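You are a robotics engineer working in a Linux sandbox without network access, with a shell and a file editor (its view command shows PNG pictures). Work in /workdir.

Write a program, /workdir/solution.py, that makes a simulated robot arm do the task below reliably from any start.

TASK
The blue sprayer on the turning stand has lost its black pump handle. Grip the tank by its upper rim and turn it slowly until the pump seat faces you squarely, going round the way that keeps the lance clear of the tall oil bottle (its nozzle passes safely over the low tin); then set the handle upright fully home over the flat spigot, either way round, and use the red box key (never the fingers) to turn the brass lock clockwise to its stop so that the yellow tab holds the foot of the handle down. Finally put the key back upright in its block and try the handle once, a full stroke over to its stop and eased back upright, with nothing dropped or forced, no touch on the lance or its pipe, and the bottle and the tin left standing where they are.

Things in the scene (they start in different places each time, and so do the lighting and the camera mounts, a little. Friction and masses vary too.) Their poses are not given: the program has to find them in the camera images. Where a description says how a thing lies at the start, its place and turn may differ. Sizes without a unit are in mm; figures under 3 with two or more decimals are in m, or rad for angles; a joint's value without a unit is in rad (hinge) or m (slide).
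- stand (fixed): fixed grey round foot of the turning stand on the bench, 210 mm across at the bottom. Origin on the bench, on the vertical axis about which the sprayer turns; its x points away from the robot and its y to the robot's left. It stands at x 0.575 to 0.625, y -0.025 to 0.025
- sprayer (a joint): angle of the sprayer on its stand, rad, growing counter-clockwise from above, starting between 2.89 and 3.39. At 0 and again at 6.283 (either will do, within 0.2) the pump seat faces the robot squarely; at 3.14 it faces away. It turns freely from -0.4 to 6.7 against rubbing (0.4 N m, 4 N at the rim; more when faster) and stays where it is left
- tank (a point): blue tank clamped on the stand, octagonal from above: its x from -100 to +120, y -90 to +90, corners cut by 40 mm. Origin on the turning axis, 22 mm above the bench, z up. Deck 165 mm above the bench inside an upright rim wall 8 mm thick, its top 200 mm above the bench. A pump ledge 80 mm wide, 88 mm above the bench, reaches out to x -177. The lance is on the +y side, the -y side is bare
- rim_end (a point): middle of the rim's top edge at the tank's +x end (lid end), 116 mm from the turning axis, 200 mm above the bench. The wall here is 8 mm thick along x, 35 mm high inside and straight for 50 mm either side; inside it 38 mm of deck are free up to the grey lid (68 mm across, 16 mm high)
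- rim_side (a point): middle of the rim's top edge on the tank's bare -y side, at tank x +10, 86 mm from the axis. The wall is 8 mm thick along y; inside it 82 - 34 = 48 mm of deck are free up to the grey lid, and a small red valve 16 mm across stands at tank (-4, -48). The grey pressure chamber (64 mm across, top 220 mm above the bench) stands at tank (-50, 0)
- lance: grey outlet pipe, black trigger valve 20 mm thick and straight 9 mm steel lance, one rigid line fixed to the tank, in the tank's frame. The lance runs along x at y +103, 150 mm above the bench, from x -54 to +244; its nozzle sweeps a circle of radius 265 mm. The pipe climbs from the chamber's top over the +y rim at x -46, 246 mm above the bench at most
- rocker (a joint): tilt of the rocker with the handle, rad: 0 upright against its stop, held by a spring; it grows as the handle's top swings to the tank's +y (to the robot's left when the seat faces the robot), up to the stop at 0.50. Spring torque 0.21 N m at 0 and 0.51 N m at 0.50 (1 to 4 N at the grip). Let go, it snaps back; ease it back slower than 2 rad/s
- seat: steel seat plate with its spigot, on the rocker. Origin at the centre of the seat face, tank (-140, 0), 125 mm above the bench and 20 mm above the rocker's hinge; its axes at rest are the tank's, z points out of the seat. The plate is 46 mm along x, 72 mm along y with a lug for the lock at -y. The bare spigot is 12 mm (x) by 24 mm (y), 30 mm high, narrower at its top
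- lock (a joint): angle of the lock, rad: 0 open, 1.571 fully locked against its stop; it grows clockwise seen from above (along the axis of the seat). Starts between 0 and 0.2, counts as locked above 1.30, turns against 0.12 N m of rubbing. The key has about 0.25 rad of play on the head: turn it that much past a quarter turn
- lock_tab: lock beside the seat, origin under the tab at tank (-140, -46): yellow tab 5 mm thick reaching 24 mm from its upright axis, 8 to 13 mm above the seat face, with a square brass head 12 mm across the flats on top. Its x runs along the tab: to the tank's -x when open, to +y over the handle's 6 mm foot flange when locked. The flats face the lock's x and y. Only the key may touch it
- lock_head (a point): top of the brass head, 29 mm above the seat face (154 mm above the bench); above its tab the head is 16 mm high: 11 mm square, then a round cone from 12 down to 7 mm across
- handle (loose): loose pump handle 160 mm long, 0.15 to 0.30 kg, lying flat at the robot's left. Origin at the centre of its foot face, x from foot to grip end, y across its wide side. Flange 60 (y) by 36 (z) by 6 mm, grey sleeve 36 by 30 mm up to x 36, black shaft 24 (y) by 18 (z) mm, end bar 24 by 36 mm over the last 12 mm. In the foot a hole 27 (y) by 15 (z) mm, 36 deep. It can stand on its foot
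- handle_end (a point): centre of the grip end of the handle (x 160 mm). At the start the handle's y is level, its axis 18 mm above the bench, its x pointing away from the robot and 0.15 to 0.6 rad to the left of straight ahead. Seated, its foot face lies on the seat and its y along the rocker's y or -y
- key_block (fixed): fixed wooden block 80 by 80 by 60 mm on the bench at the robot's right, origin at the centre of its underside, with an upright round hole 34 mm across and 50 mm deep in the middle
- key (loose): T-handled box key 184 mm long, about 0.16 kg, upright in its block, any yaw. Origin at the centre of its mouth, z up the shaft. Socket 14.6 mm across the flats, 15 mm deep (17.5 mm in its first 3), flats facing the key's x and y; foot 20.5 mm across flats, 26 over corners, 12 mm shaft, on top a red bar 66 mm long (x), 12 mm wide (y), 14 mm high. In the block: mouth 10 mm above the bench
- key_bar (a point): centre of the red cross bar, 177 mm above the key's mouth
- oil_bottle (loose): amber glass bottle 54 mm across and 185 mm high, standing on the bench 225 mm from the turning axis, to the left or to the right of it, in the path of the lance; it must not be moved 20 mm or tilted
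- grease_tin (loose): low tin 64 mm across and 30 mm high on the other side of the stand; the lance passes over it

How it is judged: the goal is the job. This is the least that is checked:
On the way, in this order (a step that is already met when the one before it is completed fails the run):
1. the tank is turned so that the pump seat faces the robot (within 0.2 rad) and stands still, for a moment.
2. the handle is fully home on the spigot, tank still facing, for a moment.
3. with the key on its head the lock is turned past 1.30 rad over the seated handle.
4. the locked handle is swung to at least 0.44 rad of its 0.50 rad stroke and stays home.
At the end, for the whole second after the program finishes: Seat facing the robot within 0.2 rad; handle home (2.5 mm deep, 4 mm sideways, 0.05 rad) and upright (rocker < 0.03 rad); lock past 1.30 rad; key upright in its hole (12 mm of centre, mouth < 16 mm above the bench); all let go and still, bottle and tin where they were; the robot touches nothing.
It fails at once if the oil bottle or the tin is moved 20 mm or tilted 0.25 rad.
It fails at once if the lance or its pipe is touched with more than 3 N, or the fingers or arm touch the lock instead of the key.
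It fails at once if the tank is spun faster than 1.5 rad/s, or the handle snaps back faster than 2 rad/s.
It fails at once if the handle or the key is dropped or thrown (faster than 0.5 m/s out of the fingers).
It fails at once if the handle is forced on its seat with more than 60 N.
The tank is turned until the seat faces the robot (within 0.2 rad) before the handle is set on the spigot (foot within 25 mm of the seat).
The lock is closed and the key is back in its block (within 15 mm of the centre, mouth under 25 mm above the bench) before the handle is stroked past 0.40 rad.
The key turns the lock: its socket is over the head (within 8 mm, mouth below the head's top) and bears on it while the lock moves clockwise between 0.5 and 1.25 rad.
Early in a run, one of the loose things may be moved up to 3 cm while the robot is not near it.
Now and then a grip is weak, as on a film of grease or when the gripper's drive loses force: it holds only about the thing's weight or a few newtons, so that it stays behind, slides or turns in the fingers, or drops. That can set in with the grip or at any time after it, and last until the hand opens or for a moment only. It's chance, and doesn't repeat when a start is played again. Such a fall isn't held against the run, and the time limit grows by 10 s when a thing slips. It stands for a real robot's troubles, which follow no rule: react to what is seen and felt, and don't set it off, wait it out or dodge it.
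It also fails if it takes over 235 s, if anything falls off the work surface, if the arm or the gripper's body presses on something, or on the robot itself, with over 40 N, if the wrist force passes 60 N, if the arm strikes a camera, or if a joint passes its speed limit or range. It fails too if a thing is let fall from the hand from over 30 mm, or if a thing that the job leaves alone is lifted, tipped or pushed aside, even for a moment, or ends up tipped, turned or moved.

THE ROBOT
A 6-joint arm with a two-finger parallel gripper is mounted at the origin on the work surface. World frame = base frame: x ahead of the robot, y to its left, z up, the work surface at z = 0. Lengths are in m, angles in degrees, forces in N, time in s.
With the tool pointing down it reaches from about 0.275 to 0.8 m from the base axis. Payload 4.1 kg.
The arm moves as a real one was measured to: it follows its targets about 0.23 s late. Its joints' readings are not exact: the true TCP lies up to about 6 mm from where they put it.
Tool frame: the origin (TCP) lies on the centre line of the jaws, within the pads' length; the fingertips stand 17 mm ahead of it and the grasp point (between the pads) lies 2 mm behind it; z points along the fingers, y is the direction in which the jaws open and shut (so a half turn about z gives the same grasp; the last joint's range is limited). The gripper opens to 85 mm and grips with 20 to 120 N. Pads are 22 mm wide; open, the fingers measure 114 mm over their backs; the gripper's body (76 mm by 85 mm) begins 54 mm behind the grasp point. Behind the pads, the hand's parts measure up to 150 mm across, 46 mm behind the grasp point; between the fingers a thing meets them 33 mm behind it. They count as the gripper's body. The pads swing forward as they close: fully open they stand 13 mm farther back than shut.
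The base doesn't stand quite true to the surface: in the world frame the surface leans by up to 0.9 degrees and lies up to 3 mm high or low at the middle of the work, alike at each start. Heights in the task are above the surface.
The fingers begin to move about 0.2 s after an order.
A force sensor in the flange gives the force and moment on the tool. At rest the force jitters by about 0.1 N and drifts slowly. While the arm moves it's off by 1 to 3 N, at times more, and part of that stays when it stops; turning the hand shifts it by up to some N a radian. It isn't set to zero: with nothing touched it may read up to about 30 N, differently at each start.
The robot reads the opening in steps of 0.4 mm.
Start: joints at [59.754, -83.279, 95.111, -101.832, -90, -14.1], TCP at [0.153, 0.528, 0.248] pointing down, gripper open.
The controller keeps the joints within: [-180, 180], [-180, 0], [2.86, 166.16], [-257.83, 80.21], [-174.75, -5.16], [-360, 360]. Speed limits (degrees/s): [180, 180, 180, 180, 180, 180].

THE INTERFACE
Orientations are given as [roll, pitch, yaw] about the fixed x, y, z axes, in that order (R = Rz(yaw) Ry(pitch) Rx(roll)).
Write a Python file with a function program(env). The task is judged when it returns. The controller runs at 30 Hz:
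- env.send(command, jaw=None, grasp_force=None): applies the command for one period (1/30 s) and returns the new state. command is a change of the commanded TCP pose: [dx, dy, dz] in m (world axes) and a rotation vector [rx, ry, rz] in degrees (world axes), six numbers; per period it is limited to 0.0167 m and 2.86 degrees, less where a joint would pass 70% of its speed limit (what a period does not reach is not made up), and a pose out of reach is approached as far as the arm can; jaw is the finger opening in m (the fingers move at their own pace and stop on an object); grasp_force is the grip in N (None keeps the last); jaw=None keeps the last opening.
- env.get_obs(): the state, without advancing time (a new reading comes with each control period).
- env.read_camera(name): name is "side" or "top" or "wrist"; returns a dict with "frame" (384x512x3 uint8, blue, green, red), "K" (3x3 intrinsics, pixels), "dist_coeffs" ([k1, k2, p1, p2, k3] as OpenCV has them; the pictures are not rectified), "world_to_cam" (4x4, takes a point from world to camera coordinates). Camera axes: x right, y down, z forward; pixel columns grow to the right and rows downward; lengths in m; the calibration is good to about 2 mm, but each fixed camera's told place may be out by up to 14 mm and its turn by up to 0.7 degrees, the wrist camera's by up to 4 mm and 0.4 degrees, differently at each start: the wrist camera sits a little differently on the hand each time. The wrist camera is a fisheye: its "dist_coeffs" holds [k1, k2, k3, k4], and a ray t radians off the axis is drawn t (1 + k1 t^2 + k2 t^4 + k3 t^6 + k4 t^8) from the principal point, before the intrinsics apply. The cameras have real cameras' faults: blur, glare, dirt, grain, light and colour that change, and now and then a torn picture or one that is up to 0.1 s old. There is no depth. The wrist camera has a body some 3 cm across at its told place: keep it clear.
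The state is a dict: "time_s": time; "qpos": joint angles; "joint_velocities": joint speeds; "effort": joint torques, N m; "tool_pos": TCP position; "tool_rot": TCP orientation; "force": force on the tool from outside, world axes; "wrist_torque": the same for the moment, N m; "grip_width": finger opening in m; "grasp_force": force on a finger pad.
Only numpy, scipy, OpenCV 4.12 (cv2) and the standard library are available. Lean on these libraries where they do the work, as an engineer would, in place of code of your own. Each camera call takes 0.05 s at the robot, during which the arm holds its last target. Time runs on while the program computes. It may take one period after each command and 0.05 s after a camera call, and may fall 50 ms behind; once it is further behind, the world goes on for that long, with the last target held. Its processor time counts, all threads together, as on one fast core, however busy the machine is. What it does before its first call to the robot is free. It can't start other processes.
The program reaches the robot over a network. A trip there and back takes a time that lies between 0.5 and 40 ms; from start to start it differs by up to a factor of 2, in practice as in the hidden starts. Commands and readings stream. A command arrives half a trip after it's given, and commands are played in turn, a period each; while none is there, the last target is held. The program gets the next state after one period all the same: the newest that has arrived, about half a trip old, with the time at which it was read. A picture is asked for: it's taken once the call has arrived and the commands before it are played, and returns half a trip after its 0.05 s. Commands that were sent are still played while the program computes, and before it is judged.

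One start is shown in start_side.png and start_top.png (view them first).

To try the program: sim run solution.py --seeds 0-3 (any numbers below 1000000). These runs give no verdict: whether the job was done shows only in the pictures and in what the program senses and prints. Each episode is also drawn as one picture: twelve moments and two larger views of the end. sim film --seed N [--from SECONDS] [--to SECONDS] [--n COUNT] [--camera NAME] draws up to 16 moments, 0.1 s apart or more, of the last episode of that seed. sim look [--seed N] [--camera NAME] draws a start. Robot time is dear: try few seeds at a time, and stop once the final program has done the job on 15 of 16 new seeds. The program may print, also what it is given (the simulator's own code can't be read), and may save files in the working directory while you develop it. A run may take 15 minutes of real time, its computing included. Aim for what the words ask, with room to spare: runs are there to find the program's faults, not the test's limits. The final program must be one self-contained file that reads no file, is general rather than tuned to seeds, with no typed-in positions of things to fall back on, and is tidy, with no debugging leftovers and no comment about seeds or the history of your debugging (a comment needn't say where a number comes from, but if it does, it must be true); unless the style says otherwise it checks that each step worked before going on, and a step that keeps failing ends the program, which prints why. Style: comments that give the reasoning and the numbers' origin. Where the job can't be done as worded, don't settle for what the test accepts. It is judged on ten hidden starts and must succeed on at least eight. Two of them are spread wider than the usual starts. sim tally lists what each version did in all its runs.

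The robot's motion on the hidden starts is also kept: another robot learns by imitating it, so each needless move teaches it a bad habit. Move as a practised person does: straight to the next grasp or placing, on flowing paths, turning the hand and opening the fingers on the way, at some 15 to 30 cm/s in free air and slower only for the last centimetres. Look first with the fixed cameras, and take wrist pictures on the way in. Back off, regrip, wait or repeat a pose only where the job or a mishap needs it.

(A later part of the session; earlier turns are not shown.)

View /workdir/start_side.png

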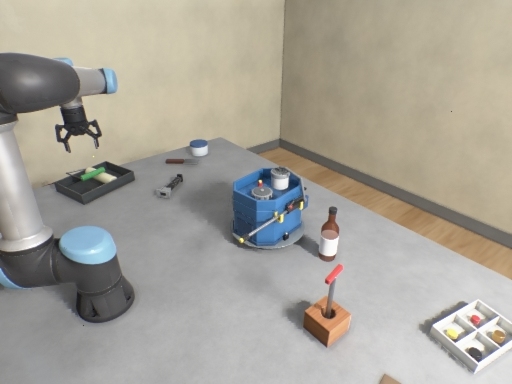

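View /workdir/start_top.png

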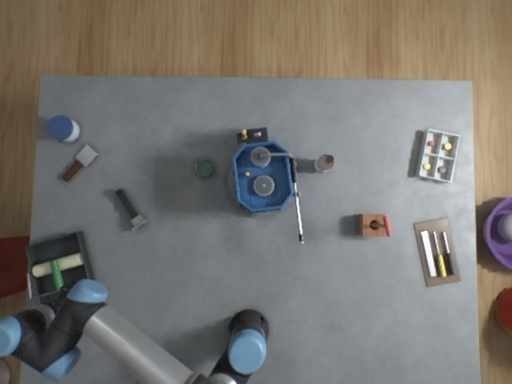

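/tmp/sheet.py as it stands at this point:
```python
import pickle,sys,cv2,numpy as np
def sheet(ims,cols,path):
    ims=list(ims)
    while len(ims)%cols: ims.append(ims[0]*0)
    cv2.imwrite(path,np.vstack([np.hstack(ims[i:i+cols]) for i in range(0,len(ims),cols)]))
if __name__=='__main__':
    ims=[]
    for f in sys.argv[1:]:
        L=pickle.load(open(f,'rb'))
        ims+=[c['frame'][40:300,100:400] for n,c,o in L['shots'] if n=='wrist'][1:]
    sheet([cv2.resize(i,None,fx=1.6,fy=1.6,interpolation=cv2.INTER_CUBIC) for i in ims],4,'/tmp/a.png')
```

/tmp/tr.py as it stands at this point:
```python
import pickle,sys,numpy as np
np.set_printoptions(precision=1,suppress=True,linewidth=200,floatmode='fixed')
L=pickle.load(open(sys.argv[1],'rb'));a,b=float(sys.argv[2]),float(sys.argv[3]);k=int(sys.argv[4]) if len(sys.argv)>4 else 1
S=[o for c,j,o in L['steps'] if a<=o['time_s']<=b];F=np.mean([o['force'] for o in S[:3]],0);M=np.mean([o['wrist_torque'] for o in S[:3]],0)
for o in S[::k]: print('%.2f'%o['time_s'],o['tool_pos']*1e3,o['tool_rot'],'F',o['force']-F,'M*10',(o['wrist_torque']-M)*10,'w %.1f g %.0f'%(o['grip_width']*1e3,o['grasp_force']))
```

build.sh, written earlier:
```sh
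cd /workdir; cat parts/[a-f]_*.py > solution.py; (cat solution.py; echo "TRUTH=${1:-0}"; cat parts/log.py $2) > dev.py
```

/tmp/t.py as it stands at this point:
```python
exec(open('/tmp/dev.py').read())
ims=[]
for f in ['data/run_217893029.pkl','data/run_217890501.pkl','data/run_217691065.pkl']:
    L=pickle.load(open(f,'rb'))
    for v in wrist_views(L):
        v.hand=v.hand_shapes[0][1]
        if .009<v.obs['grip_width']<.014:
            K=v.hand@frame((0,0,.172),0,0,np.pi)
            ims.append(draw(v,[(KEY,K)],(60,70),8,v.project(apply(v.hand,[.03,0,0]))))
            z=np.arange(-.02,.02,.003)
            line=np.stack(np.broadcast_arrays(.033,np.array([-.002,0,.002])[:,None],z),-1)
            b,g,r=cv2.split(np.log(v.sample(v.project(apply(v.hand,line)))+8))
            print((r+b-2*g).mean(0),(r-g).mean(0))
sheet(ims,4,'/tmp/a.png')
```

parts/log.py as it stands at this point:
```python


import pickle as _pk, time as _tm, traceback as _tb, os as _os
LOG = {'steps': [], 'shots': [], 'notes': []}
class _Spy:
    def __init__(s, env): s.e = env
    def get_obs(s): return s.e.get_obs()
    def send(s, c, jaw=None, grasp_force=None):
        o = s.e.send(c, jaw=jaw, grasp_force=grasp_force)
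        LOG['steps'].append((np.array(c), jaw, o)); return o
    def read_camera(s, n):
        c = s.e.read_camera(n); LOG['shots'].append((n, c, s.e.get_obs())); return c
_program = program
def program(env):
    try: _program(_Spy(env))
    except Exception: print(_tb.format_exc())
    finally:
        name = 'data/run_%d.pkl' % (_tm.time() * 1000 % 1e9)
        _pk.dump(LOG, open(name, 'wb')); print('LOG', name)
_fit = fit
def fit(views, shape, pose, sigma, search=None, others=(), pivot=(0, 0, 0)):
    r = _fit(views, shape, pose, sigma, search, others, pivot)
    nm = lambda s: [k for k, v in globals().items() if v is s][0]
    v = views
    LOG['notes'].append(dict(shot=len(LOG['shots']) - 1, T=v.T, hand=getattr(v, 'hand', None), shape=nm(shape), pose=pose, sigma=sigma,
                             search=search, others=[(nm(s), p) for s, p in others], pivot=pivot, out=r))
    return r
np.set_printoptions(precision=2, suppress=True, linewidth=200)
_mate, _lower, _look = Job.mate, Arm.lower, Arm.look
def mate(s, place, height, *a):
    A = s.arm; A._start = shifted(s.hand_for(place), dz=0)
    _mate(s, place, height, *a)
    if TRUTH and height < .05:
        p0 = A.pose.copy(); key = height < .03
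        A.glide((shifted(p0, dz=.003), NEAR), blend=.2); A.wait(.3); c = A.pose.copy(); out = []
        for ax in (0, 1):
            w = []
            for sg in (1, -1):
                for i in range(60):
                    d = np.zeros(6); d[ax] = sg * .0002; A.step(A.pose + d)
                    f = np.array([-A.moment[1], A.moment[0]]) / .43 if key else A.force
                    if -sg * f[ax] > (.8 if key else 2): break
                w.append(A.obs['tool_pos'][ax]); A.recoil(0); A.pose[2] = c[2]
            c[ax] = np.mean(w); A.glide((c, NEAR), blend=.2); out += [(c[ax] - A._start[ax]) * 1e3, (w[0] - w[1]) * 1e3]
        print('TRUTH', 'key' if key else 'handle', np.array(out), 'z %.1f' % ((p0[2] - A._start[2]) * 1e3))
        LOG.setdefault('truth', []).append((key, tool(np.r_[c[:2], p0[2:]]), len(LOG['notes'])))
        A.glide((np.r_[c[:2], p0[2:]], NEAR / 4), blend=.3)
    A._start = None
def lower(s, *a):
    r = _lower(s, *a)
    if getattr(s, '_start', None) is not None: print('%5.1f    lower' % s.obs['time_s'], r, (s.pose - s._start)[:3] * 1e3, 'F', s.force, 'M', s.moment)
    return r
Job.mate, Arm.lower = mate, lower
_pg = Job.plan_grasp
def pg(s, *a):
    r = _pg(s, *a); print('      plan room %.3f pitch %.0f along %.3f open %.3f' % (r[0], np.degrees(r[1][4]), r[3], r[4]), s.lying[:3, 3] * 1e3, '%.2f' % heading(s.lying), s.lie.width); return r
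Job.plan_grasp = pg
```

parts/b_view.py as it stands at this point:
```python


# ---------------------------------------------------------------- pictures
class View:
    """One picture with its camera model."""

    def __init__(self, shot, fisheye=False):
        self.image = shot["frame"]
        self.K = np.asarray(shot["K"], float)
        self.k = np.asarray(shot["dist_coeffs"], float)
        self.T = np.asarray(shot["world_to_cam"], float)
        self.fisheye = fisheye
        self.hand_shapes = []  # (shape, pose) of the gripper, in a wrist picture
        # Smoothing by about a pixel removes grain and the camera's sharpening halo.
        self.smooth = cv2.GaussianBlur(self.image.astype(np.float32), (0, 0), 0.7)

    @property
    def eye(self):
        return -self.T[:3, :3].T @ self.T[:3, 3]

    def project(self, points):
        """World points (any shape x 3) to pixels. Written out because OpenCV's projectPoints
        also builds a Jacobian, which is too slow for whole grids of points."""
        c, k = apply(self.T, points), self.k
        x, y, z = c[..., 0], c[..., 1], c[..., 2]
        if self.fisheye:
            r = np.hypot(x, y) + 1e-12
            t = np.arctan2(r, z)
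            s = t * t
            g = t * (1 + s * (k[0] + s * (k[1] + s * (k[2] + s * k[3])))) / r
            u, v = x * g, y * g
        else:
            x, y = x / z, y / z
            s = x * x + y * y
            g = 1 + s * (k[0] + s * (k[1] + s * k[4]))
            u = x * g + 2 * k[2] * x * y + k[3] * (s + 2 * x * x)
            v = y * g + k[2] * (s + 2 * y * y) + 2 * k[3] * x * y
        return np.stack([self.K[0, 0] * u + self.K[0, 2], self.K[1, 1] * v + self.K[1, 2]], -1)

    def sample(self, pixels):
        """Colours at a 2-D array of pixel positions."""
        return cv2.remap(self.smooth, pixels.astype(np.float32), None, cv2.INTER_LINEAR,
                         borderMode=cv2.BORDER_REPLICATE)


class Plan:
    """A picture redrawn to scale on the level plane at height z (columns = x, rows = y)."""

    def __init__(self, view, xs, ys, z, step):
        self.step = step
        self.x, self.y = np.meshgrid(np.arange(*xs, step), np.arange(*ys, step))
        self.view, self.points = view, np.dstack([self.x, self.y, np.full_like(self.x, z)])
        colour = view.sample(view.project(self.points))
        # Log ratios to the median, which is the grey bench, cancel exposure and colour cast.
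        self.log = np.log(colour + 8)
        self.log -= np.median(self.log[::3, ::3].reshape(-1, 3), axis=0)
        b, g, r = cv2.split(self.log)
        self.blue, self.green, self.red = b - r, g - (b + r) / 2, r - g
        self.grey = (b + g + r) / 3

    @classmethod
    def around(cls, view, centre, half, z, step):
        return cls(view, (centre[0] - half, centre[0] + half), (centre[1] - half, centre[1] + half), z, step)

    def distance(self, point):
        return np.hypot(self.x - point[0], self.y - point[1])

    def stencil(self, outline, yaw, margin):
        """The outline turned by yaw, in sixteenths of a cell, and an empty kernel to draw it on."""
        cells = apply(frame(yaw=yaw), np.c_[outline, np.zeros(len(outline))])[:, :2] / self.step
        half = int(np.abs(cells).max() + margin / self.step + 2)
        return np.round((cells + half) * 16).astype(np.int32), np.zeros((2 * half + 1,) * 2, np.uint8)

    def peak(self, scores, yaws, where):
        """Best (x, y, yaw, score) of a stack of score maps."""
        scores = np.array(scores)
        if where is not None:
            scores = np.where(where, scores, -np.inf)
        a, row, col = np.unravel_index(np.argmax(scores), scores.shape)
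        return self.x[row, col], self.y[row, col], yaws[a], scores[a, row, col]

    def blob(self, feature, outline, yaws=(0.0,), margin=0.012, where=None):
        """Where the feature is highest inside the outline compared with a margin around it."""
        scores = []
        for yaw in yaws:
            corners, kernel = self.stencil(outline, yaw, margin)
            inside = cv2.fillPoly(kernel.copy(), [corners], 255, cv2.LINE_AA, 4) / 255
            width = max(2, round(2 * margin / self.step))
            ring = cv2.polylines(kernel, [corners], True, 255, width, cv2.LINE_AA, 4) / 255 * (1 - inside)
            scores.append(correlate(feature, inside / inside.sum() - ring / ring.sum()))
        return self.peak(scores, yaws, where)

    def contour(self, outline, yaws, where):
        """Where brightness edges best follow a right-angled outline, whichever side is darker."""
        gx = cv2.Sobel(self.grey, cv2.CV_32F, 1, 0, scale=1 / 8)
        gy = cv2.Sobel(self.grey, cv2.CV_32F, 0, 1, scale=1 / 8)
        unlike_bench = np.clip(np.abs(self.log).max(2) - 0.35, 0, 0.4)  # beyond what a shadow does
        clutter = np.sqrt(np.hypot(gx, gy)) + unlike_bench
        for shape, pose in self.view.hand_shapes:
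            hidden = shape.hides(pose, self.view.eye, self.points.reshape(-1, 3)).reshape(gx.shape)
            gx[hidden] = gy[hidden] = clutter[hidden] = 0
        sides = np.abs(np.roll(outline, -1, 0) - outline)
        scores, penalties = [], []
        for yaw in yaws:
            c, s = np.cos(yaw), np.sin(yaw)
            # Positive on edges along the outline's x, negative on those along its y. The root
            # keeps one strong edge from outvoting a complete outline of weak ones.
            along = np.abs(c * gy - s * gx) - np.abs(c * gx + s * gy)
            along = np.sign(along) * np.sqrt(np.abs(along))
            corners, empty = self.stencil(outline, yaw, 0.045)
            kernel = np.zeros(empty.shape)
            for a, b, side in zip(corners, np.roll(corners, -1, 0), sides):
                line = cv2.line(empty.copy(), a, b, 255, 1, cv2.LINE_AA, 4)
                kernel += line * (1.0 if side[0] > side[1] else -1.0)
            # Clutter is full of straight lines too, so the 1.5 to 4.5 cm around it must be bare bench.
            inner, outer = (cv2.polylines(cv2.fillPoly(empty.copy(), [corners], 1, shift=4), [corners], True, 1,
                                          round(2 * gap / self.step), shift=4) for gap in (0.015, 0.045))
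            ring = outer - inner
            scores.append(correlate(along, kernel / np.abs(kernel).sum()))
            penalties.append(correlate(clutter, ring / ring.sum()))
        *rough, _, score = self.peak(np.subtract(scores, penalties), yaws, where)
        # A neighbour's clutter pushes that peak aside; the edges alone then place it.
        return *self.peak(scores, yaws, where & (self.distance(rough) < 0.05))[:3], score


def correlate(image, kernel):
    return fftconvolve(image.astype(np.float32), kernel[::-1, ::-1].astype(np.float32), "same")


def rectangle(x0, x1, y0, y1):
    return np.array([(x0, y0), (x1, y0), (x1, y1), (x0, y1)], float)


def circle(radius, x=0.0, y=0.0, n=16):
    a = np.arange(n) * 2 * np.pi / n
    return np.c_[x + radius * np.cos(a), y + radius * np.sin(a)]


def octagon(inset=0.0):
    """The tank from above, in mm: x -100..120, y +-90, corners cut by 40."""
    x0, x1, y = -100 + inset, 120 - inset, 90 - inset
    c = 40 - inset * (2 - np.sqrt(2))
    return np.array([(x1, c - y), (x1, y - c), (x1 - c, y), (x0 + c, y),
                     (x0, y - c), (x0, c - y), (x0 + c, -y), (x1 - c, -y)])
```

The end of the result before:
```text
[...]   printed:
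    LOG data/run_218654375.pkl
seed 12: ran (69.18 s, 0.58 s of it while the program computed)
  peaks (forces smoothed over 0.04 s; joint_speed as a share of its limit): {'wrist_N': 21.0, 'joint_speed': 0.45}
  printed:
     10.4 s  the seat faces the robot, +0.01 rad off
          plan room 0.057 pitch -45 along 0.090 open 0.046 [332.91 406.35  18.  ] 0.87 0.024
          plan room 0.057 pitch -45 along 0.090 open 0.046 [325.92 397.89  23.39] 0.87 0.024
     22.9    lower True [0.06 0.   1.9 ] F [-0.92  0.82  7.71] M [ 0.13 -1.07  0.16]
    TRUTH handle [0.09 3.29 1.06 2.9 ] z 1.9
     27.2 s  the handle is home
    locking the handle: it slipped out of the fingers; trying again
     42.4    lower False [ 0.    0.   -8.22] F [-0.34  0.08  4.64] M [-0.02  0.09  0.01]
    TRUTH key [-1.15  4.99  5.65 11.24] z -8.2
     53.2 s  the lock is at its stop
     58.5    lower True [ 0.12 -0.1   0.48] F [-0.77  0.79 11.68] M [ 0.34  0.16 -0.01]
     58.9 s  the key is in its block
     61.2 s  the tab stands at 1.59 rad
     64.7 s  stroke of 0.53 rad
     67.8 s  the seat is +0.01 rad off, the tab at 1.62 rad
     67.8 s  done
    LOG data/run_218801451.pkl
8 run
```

```bash
cd /workdir; cat > /tmp/dev.py <<'E'
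import pickle,glob,time,sys
exec(open('/workdir/solution.py').read())
sys.path.insert(0,'/tmp')
from sheet import sheet
np.set_printoptions(precision=2,suppress=True,linewidth=200)
def handT(o): r=np.radians(o['tool_rot']);return frame(o['tool_pos'],r[2],r[1],r[0])
def draw(v,items,size=110,z=5,centre=None,gain=True):
    px=[v.project(apply(T,s.points[s.visible(T,v,[*[i for i in items if i[0] is not s],*v.hand_shapes])[0]])) for s,T in items]
    c=(np.vstack(px).min(0)+np.vstack(px).max(0))/2 if centre is None else centre
    w,h=(size,size) if np.isscalar(size) else size
    x0,y0=int(c[0]-w/2),int(c[1]-h/2)
    M=np.array([[z,0,-x0*z+(z-1)/2],[0,z,-y0*z+(z-1)/2]],float)
    im=cv2.warpAffine(v.image,M,(int(w*z),int(h*z)),flags=cv2.INTER_CUBIC)
    if gain: im=np.clip(im*(235/max(np.percentile(im,98),30)),0,255).astype(np.uint8)
    for p,col in zip(px,[(0,255,0),(255,0,255),(0,255,255),(0,0,255)]):
        for q in p: cv2.circle(im,tuple(np.round((M@[*q,1])*4).astype(int)),4,col,-1,cv2.LINE_AA,2)
    return im
def pr(T,q=0):
    e=Rotation.from_matrix(T[:3,:3]).as_euler('xyz',degrees=True);print('  ',T[:3,3]*1e3,e,np.array(q))
class _U(pickle.Unpickler):
    def find_class(s,m,n): return Fit if n=='Fit' else super().find_class(m,n)
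def load(f):
    L=_U(open(f if '/' in str(f) else f'/workdir/data/run_{f}.pkl','rb')).load()
    for n in L['notes']:
        name,c,o=L['shots'][n['shot']];v=View(c,name=='wrist');v.T=n['T'];v.hand=n['hand'];v.obs=o
        if n['hand'] is not None:v.hand_shapes=[(hand_shape(o['grip_width']),n['hand'])]
        n['view']=v
    return L
def refit(n,**k):
    a=dict(shape=globals()[n['shape']],pose=n['pose'],sigma=n['sigma'],search=n['search'],others=[(globals()[s],p) for s,p in n['others']],pivot=n['pivot']);a.update(k)
    return fit(n['view'],**a)
E
ls -la data | tail -14; cat > /tmp/t.py <<'E'
exec(open('/tmp/dev.py').read())
ims=[]
L=load(218654375);n=L['notes'][1];pr(n['pose']);pr(n['out'][0],n['out'][1:]);ims.append(draw(n['view'],[(TANK,n['out'][0]),(TANK,n['pose'])],200,3,gain=False))
L=load(218593884);ims.append(cv2.resize([c for n,c,o in L['shots'] if n=='top'][1]['frame'][:384,30:414],(600,600)))
for f in (218641435,218784177):
  L=load(f)
  for n in [n for n in L['notes'] if n['shape']=='SEATED'][:2]:
    pr(n['pose']);pr(n['out'][0],n['out'][1:]);ims.append(draw(n['view'],[(SEATED,n['out'][0])],75,8,n['view'].project(apply(n['pose'],[0,-.015,.03]))))
sheet(ims,3,'/tmp/a.png')
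E
python3 /tmp/t.py; python3 /tmp/tr.py data/run_218654375.pkl 3.5 5 1
```

```text
-rw-r--r-- 1 agent agent  1771461 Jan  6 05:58 start_1799215118596.pkl
-rw-r--r-- 1 agent agent  1771461 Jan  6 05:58 start_1799215119109.pkl
-rw-r--r-- 1 agent agent  1771461 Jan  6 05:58 start_1799215123358.pkl
-rw-r--r-- 1 agent agent  1771461 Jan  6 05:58 start_1799215134142.pkl
-rw-r--r-- 1 agent agent  1771461 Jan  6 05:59 start_1799215142205.pkl
-rw-r--r-- 1 agent agent  1771461 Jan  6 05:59 start_1799215143912.pkl
-rw-r--r-- 1 agent agent  1771461 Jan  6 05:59 start_1799215149085.pkl
-rw-r--r-- 1 agent agent  1771461 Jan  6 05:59 start_1799215156544.pkl
-rw-r--r-- 1 agent agent  1771461 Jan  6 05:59 start_1799215162898.pkl
-rw-r--r-- 1 agent agent  1771461 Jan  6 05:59 start_1799215165019.pkl
-rw-r--r-- 1 agent agent  1771461 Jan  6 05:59 start_1799215168250.pkl
-rw-r--r-- 1 agent agent  1771461 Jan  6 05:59 start_1799215172861.pkl
-rw-r--r-- 1 agent agent  1771461 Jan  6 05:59 start_1799215176353.pkl
-rw-r--r-- 1 agent agent  1771461 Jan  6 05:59 start_1799215182146.pkl
   [578.  47.   0.] [  0.     0.   161.67] 0
   [580.45  41.08   0.09] [  0.22  -0.17 166.76] [0.83 0.42]
   [390.97  63.38 128.  ] [0.   0.   1.28] 0
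   [392.83  64.03 127.92] [-0.05 -0.35 -0.8 ] [0.87 0.47]
   [392.83  64.03 127.92] [ 0.   0.  -0.8] 0
   [392.67  63.57 127.89] [-0.04 -0.48 -0.12] [0.87 0.46]
   [456.47  21.89 127.3 ] [ 0.    0.   -0.05] 0
   [456.72  23.81 127.29] [ 0.08  0.28 -1.58] [0.87 0.44]
   [455.91  27.16 127.47] [ 0.    0.   -0.66] 0
   [456.79  23.94 127.44] [ 0.05  0.39 -1.86] [0.84 0.43]
Traceback (most recent call last):
  File "/tmp/tr.py", line 3, in <module>
    L=pickle.load(open(sys.argv[1],'rb'));a,b=float(sys.argv[2]),float(sys.argv[3]);k=int(sys.argv[4]) if len(sys.argv)>4 else 1
ModuleNotFoundError: No module named 'program'
```

View /tmp/a.png

```bash
cd /workdir; sed -i "s/pivot=pivot, out=r))/pivot=pivot, out=tuple(r)))/" parts/log.py; sed -i "s/^L=pickle.load(open(sys.argv\[1\],'rb'))/exec(open('\/tmp\/dev.py').read());np.set_printoptions(precision=1,floatmode='fixed');L=load(sys.argv[1])/" /tmp/tr.py; python3 /tmp/tr.py 218654375 3.7 5 1; python3 /tmp/tr.py 218641435 41.3 43.9 2
```

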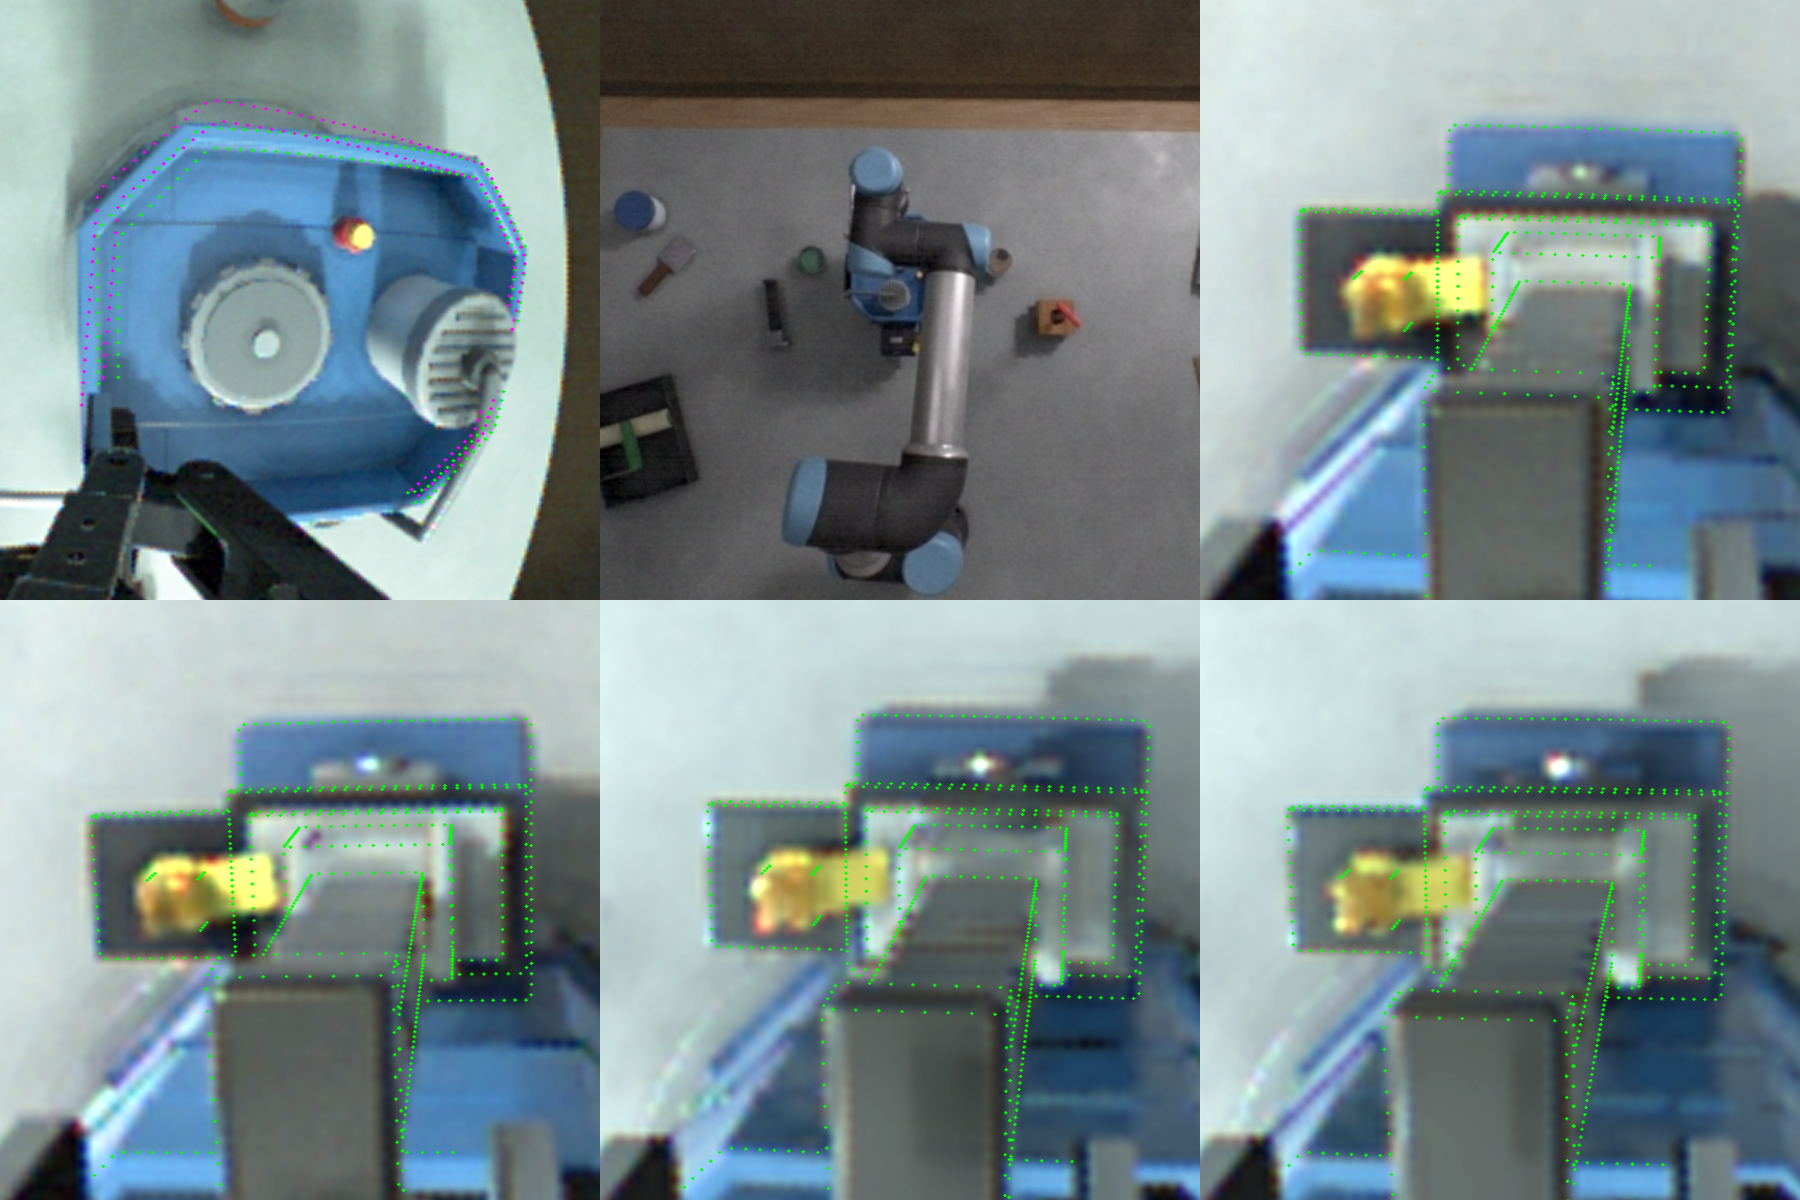

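```text
3.72 [467.0  68.3 225.6] [-180.0    0.0   76.7] F [-0.5  0.2 -0.1] M*10 [ 0.0 -0.1  0.0] w 32.0 g 0
3.75 [467.4  68.3 222.9] [-180.0    0.0   76.7] F [ 0.1  0.1 -0.1] M*10 [-0.0  0.0  0.0] w 32.0 g 0
3.78 [467.8  68.2 220.3] [-180.0    0.0   76.7] F [ 0.4 -0.2  0.2] M*10 [-0.0  0.1 -0.1] w 32.0 g 0
3.82 [468.0  68.2 217.8] [-180.0    0.0   76.7] F [ 0.3 -0.1 -0.4] M*10 [-0.0  0.1  0.1] w 32.0 g 0
3.85 [468.2  68.2 215.4] [-180.0    0.0   76.7] F [ 0.5 -0.2  0.2] M*10 [0.0 0.0 0.1] w 32.0 g 0
3.88 [468.3  68.2 213.0] [-180.0    0.0   76.8] F [0.2 0.4 0.1] M*10 [0.0 0.2 0.0] w 32.0 g 0
3.92 [468.3  68.2 210.8] [180.0   0.0  76.8] F [0.4 0.4 0.2] M*10 [ 0.1  0.1 -0.0] w 32.0 g 0
3.95 [468.4  68.2 208.5] [-180.0    0.0   76.8] F [-0.1  0.4  0.6] M*10 [0.0 0.2 0.0] w 32.0 g 0
3.98 [468.4  68.2 206.4] [-180.0    0.0   76.8] F [0.3 0.0 0.6] M*10 [ 0.0  0.2 -0.0] w 32.0 g 0
4.02 [468.3  68.2 204.5] [-180.0    0.0   76.8] F [ 0.2 -0.1  0.3] M*10 [0.0 0.2 0.1] w 32.0 g 0
4.05 [468.3  68.2 202.7] [-180.0    0.0   76.8] F [-0.3 -0.2  0.3] M*10 [-0.0  0.3  0.1] w 32.0 g 0
4.08 [468.3  68.2 201.2] [-180.0    0.0   76.8] F [-0.2 -1.0  0.1] M*10 [0.0 0.2 0.1] w 32.0 g 0
4.12 [468.3  68.2 199.9] [-180.0    0.0   76.8] F [-0.7 -0.7  0.3] M*10 [0.0 0.1 0.0] w 32.0 g 0
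4.15 [468.4  68.2 198.9] [-180.0    0.0   76.8] F [-0.4 -0.7  0.0] M*10 [0.1 0.1 0.2] w 32.0 g 0
4.18 [468.3  68.2 198.0] [-180.0    0.0   76.8] F [-0.5 -0.4 -0.3] M*10 [0.1 0.1 0.1] w 32.0 g 0
4.22 [468.3  68.2 197.4] [-180.0    0.0   76.8] F [-0.3 -0.4  0.3] M*10 [ 0.1  0.2 -0.0] w 32.0 g 0
4.25 [468.3  68.2 196.9] [-180.0    0.0   76.8] F [-0.2  0.0  0.1] M*10 [ 0.1  0.2 -0.0] w 32.0 g 0
4.28 [468.3  68.2 196.6] [-180.0    0.0   76.8] F [-0.2 -0.3 -0.1] M*10 [-0.0  0.2  0.1] w 32.0 g 0
4.32 [468.3  68.2 196.4] [-180.0    0.0   76.8] F [-0.0 -0.7 -0.0] M*10 [-0.1  0.2  0.0] w 32.0 g 0
4.35 [468.3  68.2 196.3] [-180.0    0.0   76.8] F [ 0.0 -0.5  0.2] M*10 [ 0.0  0.2 -0.0] w 32.0 g 0
4.38 [468.3  68.2 196.2] [-180.0    0.0   76.8] F [-0.1 -0.6  0.4] M*10 [ 0.1  0.1 -0.0] w 32.0 g 0
4.42 [468.3  68.2 196.1] [-180.0    0.0   76.8] F [ 0.0 -0.4  0.4] M*10 [-0.0  0.2  0.0] w 32.0 g 0
4.45 [468.3  68.3 196.1] [-180.0    0.0   76.8] F [-0.0 -0.4  0.3] M*10 [-0.0  0.1  0.1] w 32.0 g 0
4.48 [468.3  68.2 196.1] [-180.0    0.0   76.8] F [ 0.0 -0.3  0.4] M*10 [ 0.1  0.3 -0.1] w 32.0 g 0
4.52 [468.3  68.2 196.1] [-180.0    0.0   76.8] F [ 0.1 -0.5  0.3] M*10 [0.0 0.2 0.0] w 28.4 g 0
4.55 [468.3  68.3 196.1] [-180.0    0.0   76.8] F [-21.9   3.7  21.9] M*10 [11.8 61.5 -0.1] w 23.7 g 13
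4.58 [466.8  68.6 196.1] [-179.7    0.0   76.8] F [-70.6  10.9  58.4] M*10 [ 29.7 183.2   0.3] w 19.4 g 35
41.32 [391.9  17.3 316.3] [ 180.0    0.2 -102.4] F [ 0.4 -0.3 -0.1] M*10 [ 0.0 -0.3  0.0] w 10.7 g 78
41.38 [391.9  17.3 316.3] [ 180.0    0.2 -105.5] F [-0.1 -0.0 -0.0] M*10 [-0.0  0.2 -0.1] w 10.7 g 78
41.45 [391.8  17.3 316.3] [ 180.0    0.2 -108.8] F [-0.2  0.9 -0.4] M*10 [0.1 0.7 0.4] w 10.7 g 78
41.52 [391.8  17.3 316.3] [ 180.0    0.2 -112.2] F [-0.2 -0.7 -0.8] M*10 [-0.0  1.1  0.9] w 10.7 g 78
41.58 [391.8  17.3 316.3] [ 180.0    0.2 -115.6] F [-0.8 -0.5 -0.9] M*10 [0.5 1.7 1.4] w 10.7 g 78
41.65 [391.8  17.3 316.3] [ 180.0    0.2 -119.1] F [-1.6  0.1 -0.8] M*10 [0.5 1.9 1.3] w 10.7 g 78
41.72 [391.8  17.3 316.3] [ 180.0    0.2 -122.5] F [-1.8 -0.1 -0.2] M*10 [0.6 2.0 1.4] w 10.7 g 78
41.78 [391.8  17.3 316.3] [ 180.0    0.2 -126.0] F [-1.6 -0.4 -0.3] M*10 [0.5 2.3 1.4] w 10.7 g 78
41.85 [391.8  17.3 316.3] [ 180.0    0.2 -129.4] F [-2.3  0.4 -0.5] M*10 [0.8 2.6 1.5] w 10.7 g 78
41.92 [391.8  17.3 316.3] [ 180.0    0.2 -132.8] F [-1.9  0.4 -0.3] M*10 [0.9 2.7 1.6] w 10.7 g 78
41.98 [391.8  17.3 316.3] [ 180.0    0.2 -136.3] F [-2.6  0.2 -0.3] M*10 [1.1 2.8 1.8] w 10.7 g 78
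42.05 [391.8  17.3 316.3] [ 180.0    0.2 -139.7] F [-2.4  0.1 -0.3] M*10 [1.4 3.0 1.7] w 10.7 g 78
42.12 [391.8  17.3 316.3] [ 180.0    0.2 -143.1] F [-3.3 -0.3 -0.6] M*10 [1.3 3.0 1.8] w 10.7 g 78
42.18 [391.8  17.3 316.3] [ 180.0    0.2 -146.6] F [-3.4  0.1  0.4] M*10 [1.7 3.5 2.2] w 10.7 g 78
42.25 [391.8  17.3 316.3] [ 180.0    0.2 -150.0] F [-3.6  0.9 -1.3] M*10 [2.1 3.3 2.3] w 10.7 g 78
42.32 [391.8  17.3 316.3] [ 180.0    0.2 -153.5] F [-4.2  0.7 -0.5] M*10 [2.1 3.5 2.4] w 10.7 g 78
42.38 [391.8  17.3 316.3] [ 180.0    0.2 -156.9] F [-4.1  1.3 -1.4] M*10 [2.6 3.9 2.6] w 10.7 g 78
42.45 [391.8  17.3 316.3] [ 180.0    0.2 -160.3] F [-4.3  0.7 -1.4] M*10 [2.6 4.0 2.8] w 10.7 g 78
42.52 [391.8  17.3 316.2] [ 180.0    0.2 -163.8] F [-5.0  1.0 -0.6] M*10 [2.9 3.8 3.2] w 10.7 g 78
42.58 [391.8  17.3 316.3] [ 180.0    0.2 -167.2] F [-4.9  2.2 -0.5] M*10 [3.2 4.2 3.3] w 10.7 g 78
42.65 [391.8  17.3 316.3] [ 180.0    0.2 -170.6] F [-4.5  1.9 -0.1] M*10 [3.4 3.9 3.7] w 10.7 g 78
42.72 [391.8  17.4 316.3] [ 180.0    0.2 -174.1] F [-4.2  2.2 -0.3] M*10 [3.7 3.9 3.9] w 10.7 g 78
42.78 [391.8  17.4 316.3] [ 180.0    0.2 -177.5] F [-5.0  2.1 -0.2] M*10 [3.9 3.9 4.1] w 10.7 g 78
42.85 [391.8  17.4 316.3] [180.0   0.2 179.4] F [-5.4  1.9 -1.0] M*10 [4.3 4.0 4.3] w 10.7 g 78
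42.92 [391.8  17.3 316.3] [180.0   0.2 176.6] F [-4.8  2.4 -0.2] M*10 [4.3 3.7 4.6] w 10.7 g 78
42.98 [391.8  17.3 316.3] [180.0   0.2 174.3] F [-5.6  3.4 -0.7] M*10 [4.8 4.0 4.6] w 10.7 g 78
43.05 [391.8  17.4 316.3] [180.0   0.2 172.2] F [-4.9  3.5 -0.6] M*10 [4.7 4.1 5.0] w 10.7 g 78
43.12 [391.8  17.4 316.3] [180.0   0.2 170.5] F [-5.9  3.0 -0.6] M*10 [5.0 4.0 5.0] w 10.7 g 78
43.18 [391.8  17.4 316.3] [180.0   0.2 169.0] F [-5.4  3.0 -0.8] M*10 [5.1 4.0 5.0] w 10.7 g 78
43.25 [391.8  17.4 316.3] [180.0   0.2 167.7] F [-5.3  3.0 -0.3] M*10 [4.9 3.7 5.4] w 10.7 g 78
43.32 [391.8  17.4 316.3] [180.0   0.2 166.5] F [-5.6  2.6 -0.6] M*10 [5.2 3.9 5.4] w 10.7 g 78
43.38 [391.8  17.4 316.3] [180.0   0.2 165.6] F [-5.4  3.3 -0.9] M*10 [5.3 3.8 5.4] w 10.7 g 78
43.45 [391.8  17.4 316.3] [180.0   0.2 165.5] F [-5.8  3.6 -0.4] M*10 [5.4 3.9 5.2] w 10.7 g 78
43.52 [391.8  17.4 316.3] [180.0   0.2 166.8] F [-5.6  3.7 -0.0] M*10 [5.0 3.9 4.4] w 10.7 g 78
43.58 [391.8  17.3 316.3] [180.0   0.2 169.5] F [-4.9  2.9 -1.0] M*10 [4.8 3.8 4.0] w 10.7 g 78
43.65 [391.8  17.3 316.3] [180.0   0.2 173.3] F [-4.9  2.0 -0.7] M*10 [3.7 3.9 3.5] w 10.7 g 78
43.72 [391.9  17.3 316.3] [180.0   0.2 177.2] F [-4.6  2.2 -0.7] M*10 [2.3 3.1 3.1] w 10.7 g 78
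43.78 [391.9  17.3 316.3] [180.0   0.2 179.7] F [-5.2  1.8 -0.2] M*10 [1.6 3.1 3.1] w 10.7 g 78
43.85 [391.9  17.3 316.3] [ 180.0    0.2 -179.1] F [-4.5  1.4 -0.4] M*10 [1.3 3.2 2.8] w 10.7 g 78
```

```bash
cd /workdir; python3 - <<'E'
exec(open('/tmp/ed.py').read())
sub('b_view.py','''    def blob(self, feature, outline, yaws=(0.0,), margin=0.012, where=None):
        """Where the feature is highest inside the outline compared with a margin around it."""''','''    def blob(self, feature, outline, yaws=(0.0,), margin=0.012, where=None, hollow=False):
        """Where the feature is highest inside the outline compared with a margin around it.
        Of a hollow outline only the same margin inside counts."""''')
sub('b_view.py','''            ring = cv2.polylines(kernel, [corners], True, 255, width, cv2.LINE_AA, 4) / 255 * (1 - inside)
''','''            band = cv2.polylines(kernel, [corners], True, 255, width, cv2.LINE_AA, 4) / 255
            inside, ring = inside * band if hollow else inside, band * (1 - inside)
''')
E
sh build.sh 1; cat > /tmp/t.py <<'E'
exec(open('/tmp/dev.py').read())
rng=np.random.default_rng(0)
for f in sorted(glob.glob('data/run_21[789]*')):
    L=load(f)
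    if not L['notes'] or f<'data/run_2178':continue
    for n in [n for n in L['notes'] if n['shape']=='TANK'][:2]:
        v=n['view'];R=[];t0=time.time()
        for k in range(4):
            axis=n['pose'][:2,3]+rng.uniform(-.02,.02,2);a0=heading(n['pose'])+rng.uniform(-.1,.1)
            plan=Plan.around(v,axis,.19,.2,.0035)
            x,y,a,s=plan.blob(plan.blue,octagon()/1e3,a0+np.arange(-.24,.24,.04),.009,plan.distance(axis)<.055,True)
            r=fit(v,TANK,frame((x,y,0),a),n['sigma'],[.004,.004,0,0,0,.03],pivot=(0,0,.2))
            R.append([*(np.array([x,y])-r.pose[:2,3])*1e3,wrap(a-heading(r.pose))*57,*(apply(r.pose,(0,0,.2))-apply(n['out'][0],(0,0,.2)))*1e3,r.found,s])
        print(f[-13:-4],np.mean(R,0),np.ptp(R,0),round((time.time()-t0)/4,2))
E
python3 /tmp/t.py
cat > /tmp/t2.py <<'E'
exec(open('/tmp/dev.py').read())
rng=np.random.default_rng(0)
for f in sorted(glob.glob('data/run_21[89]*')):
    L=load(f)
    for key,H,k in L.get('truth',[])[:1]:
        N=L['notes'][:k];s=N[-1];v=s['view']
        tip=lambda h:(H@inv(v.hand)@h)[:3,3]
        print(f[-13:-4],'handle fits',[ (tip(n['out'][0])-s['out'][0][:3,3])*1e3 for n in N[-3:-1]],'prior',(tip(N[-3]['pose'])-s['out'][0][:3,3])*1e3,'seat-prior',(s['out'][0]-s['pose'])[:3,3]*1e3)
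        R=[]
        for i in range(8):
            r=refit(s,pose=frame(rng.uniform(-1,1,3)*[.004,.004,.001])@s['pose']);R.append([*(r.pose[:3,3]-s['out'][0][:3,3])*1e3,r.evidence*100])
        print('    ',np.array(R)[:,[0,3]].T.round(1).tolist())
E
python3 /tmp/t2.py
```

```text
217851184 [-1.87 -0.88  0.03 -0.03 -0.01  0.05  0.92  0.35] [2.   0.95 1.88 0.07 0.06 0.12 0.03 0.01] 0.07
217851184 [ 2.64  2.11  0.11  2.37 -6.53  3.27  0.73  0.32] [2.   2.65 1.55 0.62 1.49 1.56 0.1  0.02] 0.07
217851903 [ 1.3  -0.73  0.42 -0.01 -0.   -0.08  0.97  0.3 ] [1.36 3.12 2.87 0.02 0.01 0.22 0.02 0.  ] 0.07
217851903 [ 2.07  0.14 -1.88  1.97 -0.8   0.01  0.73  0.25] [7.87 8.39 3.35 7.41 3.6  0.37 0.23 0.01] 0.07
217890501 [ 0.78  0.3  -0.37  0.02  0.02  0.01  0.89  0.41] [3.08 3.11 1.59 0.02 0.06 0.06 0.01 0.02] 0.07
217890501 [-1.33  1.49 -0.95  1.34  0.35  1.39  0.77  0.38] [5.94 2.07 2.08 2.01 0.26 1.49 0.03 0.01] 0.07
217893029 [ 1.84 -0.89 -0.83  0.01  0.02  0.04  0.94  0.3 ] [2.95 1.18 3.24 0.01 0.04 0.05 0.01 0.01] 0.07
217893029 [-2.24  2.02  0.15 -0.03 -0.01 -0.01  0.74  0.32] [0.92 2.97 1.62 0.08 0.01 0.03 0.02 0.01] 0.07
218489265 [ 0.59  0.69 -0.19  0.04 -0.02  0.1   0.96  0.39] [3.54 1.66 3.86 0.06 0.01 0.09 0.01 0.01] 0.07
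218489265 [-2.66  2.57 -0.08 -0.06  0.03  0.03  0.81  0.41] [1.54 2.28 1.28 0.11 0.02 0.04 0.01 0.01] 0.08
218491186 [ 1.77 -1.11 -0.17 -0.   -0.   -0.11  0.97  0.3 ] [1.75 2.97 2.44 0.01 0.01 0.18 0.02 0.01] 0.07
218491186 [ 2.43 -0.16 -2.4   1.61 -1.   -0.17  0.75  0.24] [2.71 6.95 4.64 5.43 3.84 1.14 0.15 0.  ] 0.07
218496471 [-0.66 -1.13 -0.74 -0.6  -0.15  0.9   0.92  0.35] [1.35 2.8  1.1  2.03 0.44 2.93 0.03 0.01] 0.07
218496471 [ 2.11 -0.06 -0.6   2.06 -4.78  2.21  0.73  0.32] [5.38 6.75 0.23 3.42 7.3  3.71 0.09 0.  ] 0.08
218518541 [ 0.63 -0.24  0.17  0.02  0.02  0.02  0.88  0.41] [3.17 2.54 4.13 0.02 0.09 0.09 0.05 0.01] 0.07
218518541 [ 0.12  1.81 -0.32  0.41  0.17  0.56  0.76  0.38] [4.38 1.71 2.76 1.98 0.38 1.7  0.03 0.01] 0.07
218593884 [ 0.86  0.55  1.36 -0.02 -0.13  0.14  0.89  0.31] [2.24 3.08 0.83 0.02 0.19 0.35 0.05 0.  ] 0.08
218593884 [ 1.36 -0.83  0.    2.27  0.11  1.49  0.81  0.31] [4.33 2.73 1.6  2.97 0.31 1.81 0.06 0.01] 0.08
218641435 [-0.08  0.1   1.21  1.43  0.09 -4.17  0.86  0.4 ] [5.74 2.5  1.73 7.17 0.74 5.97 0.19 0.01] 0.08
218641435 [ 0.08  3.71 -0.26 -0.12 -0.37 -2.49  0.65  0.36] [2.6  6.71 2.49 0.17 0.57 3.71 0.14 0.02] 0.08
218642618 [ 1.5   0.81 -0.72 -0.06 -0.07  0.06  0.94  0.35] [1.53 1.63 2.3  0.01 0.03 0.1  0.02 0.01] 0.08
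218642618 [ 3.8  -1.23  0.25 -4.04  0.08 -1.59  0.68  0.33] [2.51 0.63 1.52 0.09 0.07 0.13 0.02 0.01] 0.07
218654375 [ 1.05  0.44  0.15 -7.56  1.34  6.24  0.96  0.4 ] [1.66 3.17 0.67 0.01 0.05 0.21 0.03 0.  ] 0.08
218656445 [ 1.64  1.09 -0.49  0.65 -0.21  5.71  0.95  0.33] [2.36 2.29 1.26 0.02 0.02 0.04 0.01 0.02] 0.06
218656445 [ 2.42  0.77 -0.34 -0.   -0.02 -0.09  0.66  0.26] [1.09 2.11 3.4  0.08 0.03 0.13 0.02 0.01] 0.07
218682471 [ 2.43 -0.62  0.17 -0.    0.01 -0.01  0.94  0.26] [0.87 2.31 0.58 0.08 0.02 0.08 0.03 0.01] 0.07
218682471 [ 5.47 -0.35 -0.41 -2.37 -0.   -1.25  0.67  0.26] [2.62 1.77 1.19 3.08 0.55 1.65 0.09 0.  ] 0.07
218784177 [ 1.43 -0.52 -0.39 -0.01 -0.01  0.03  0.97  0.4 ] [2.38 1.77 3.5  0.01 0.01 0.07 0.   0.02] 0.07
218784177 [-1.48  2.11 -0.76 -0.02 -0.   -0.01  0.73  0.41] [2.79 2.23 3.42 0.09 0.04 0.07 0.05 0.01] 0.07
218801451 [ 1.24  0.07  0.53 -0.05 -0.04  0.01  0.93  0.4 ] [1.58 2.69 1.66 0.11 0.05 0.16 0.01 0.01] 0.07
218801451 [-0.75  2.82 -1.35  0.02  0.01 -0.15  0.72  0.35] [3.4  1.06 1.1  0.06 0.12 0.59 0.02 0.01] 0.07
218489265 handle fits [array([-1.23,  1.05,  2.27]), array([-1.23,  1.05,  2.27])] prior [0.74 1.25 0.15] seat-prior [ 2.07  1.96 -1.14]
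     [[0.0, -0.1, -0.0, 0.1, -0.0, -0.0, -0.0, -0.1], [47.9, 47.9, 47.9, 47.8, 47.9, 47.9, 47.9, 47.9]]
218491186 handle fits [array([-0.32,  0.22,  1.83]), array([-0.1 ,  0.22,  1.82])] prior [ 1.17 -0.2   0.4 ] seat-prior [8.78 0.04 1.86]
     [[0.0, 0.1, 0.1, 0.1, 0.0, 0.0, 0.1, 0.1], [37.2, 37.1, 37.2, 37.2, 37.2, 37.2, 37.2, 37.2]]
218496471 handle fits [array([-3.31,  0.64,  1.13]), array([-3.82,  0.67,  1.16])] prior [-1.69  0.73 -0.05] seat-prior [ 9.4  -4.52  4.6 ]
     [[0.0, 0.2, 0.1, -3.5, 0.1, 0.1, 0.1, -0.0], [43.7, 43.6, 43.7, 43.7, 43.8, 43.8, 43.8, 43.8]]
218518541 handle fits [array([-0.63,  0.68,  1.16]), array([-1.04,  0.7 ,  1.19])] prior [ 2.72  0.85 -0.28] seat-prior [2.68 1.02 2.77]
     [[0.0, 0.0, 0.0, 0.1, 0.0, 0.0, 0.1, 0.0], [43.8, 43.7, 43.6, 43.6, 43.6, 43.5, 43.6, 43.7]]
218641435 handle fits [array([0.19, 0.76, 1.31]), array([-0.05,  0.78,  1.57])] prior [1.06 0.6  0.37] seat-prior [3.41 0.32 0.9 ]
     [[0.1, 0.1, 0.1, 0.0, 0.1, 0.1, 0.0, 0.0], [48.9, 48.9, 48.9, 48.9, 48.9, 48.9, 48.9, 48.9]]
218642618 handle fits [array([-1.33,  0.97,  2.1 ]), array([-1.33,  0.97,  2.1 ])] prior [1.77 0.41 0.32] seat-prior [3.94 1.56 1.5 ]
     [[-0.1, -0.0, 0.0, -0.0, -0.0, -0.0, -0.0, 0.0], [42.1, 42.1, 42.1, 42.1, 42.1, 42.1, 42.1, 42.0]]
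218656445 handle fits [array([ 5.63, -0.37, -5.01]), array([ 5.63, -0.37, -5.01])] prior [ 9.06 -0.69 -7.37] seat-prior [3.37 1.24 1.46]
     [[0.0, -0.1, 0.0, -0.1, -0.1, 0.1, -0.1, -0.1], [44.4, 44.4, 44.4, 44.5, 44.4, 44.4, 44.4, 44.4]]
218682471 handle fits [array([0.54, 0.61, 1.33]), array([0.54, 0.61, 1.33])] prior [ 2.2   0.64 -0.42] seat-prior [6.41 1.73 2.61]
     [[0.0, 0.0, -0.0, 0.1, 0.0, 0.0, 0.0, 0.0], [43.2, 43.2, 43.2, 43.2, 43.2, 43.3, 43.2, 43.2]]
218784177 handle fits [array([-0.44,  0.61,  1.46]), array([-0.44,  0.61,  1.46])] prior [1.45 0.53 0.06] seat-prior [0.6  1.74 0.61]
     [[-0.0, 0.0, 0.0, 0.0, -0.0, -0.0, -0.0, 0.0], [47.1, 47.2, 47.1, 47.2, 47.1, 47.2, 47.1, 47.1]]
218801451 handle fits [array([0.09, 1.06, 1.9 ]), array([-0.24,  1.08,  2.01])] prior [ 1.87  1.19 -0.1 ] seat-prior [ 1.73  0.92 -0.5 ]
     [[0.0, 0.1, 0.0, 0.0, 0.0, -0.0, 0.0, -0.0], [47.1, 47.1, 47.1, 47.1, 47.1, 47.1, 47.1, 47.1]]
```

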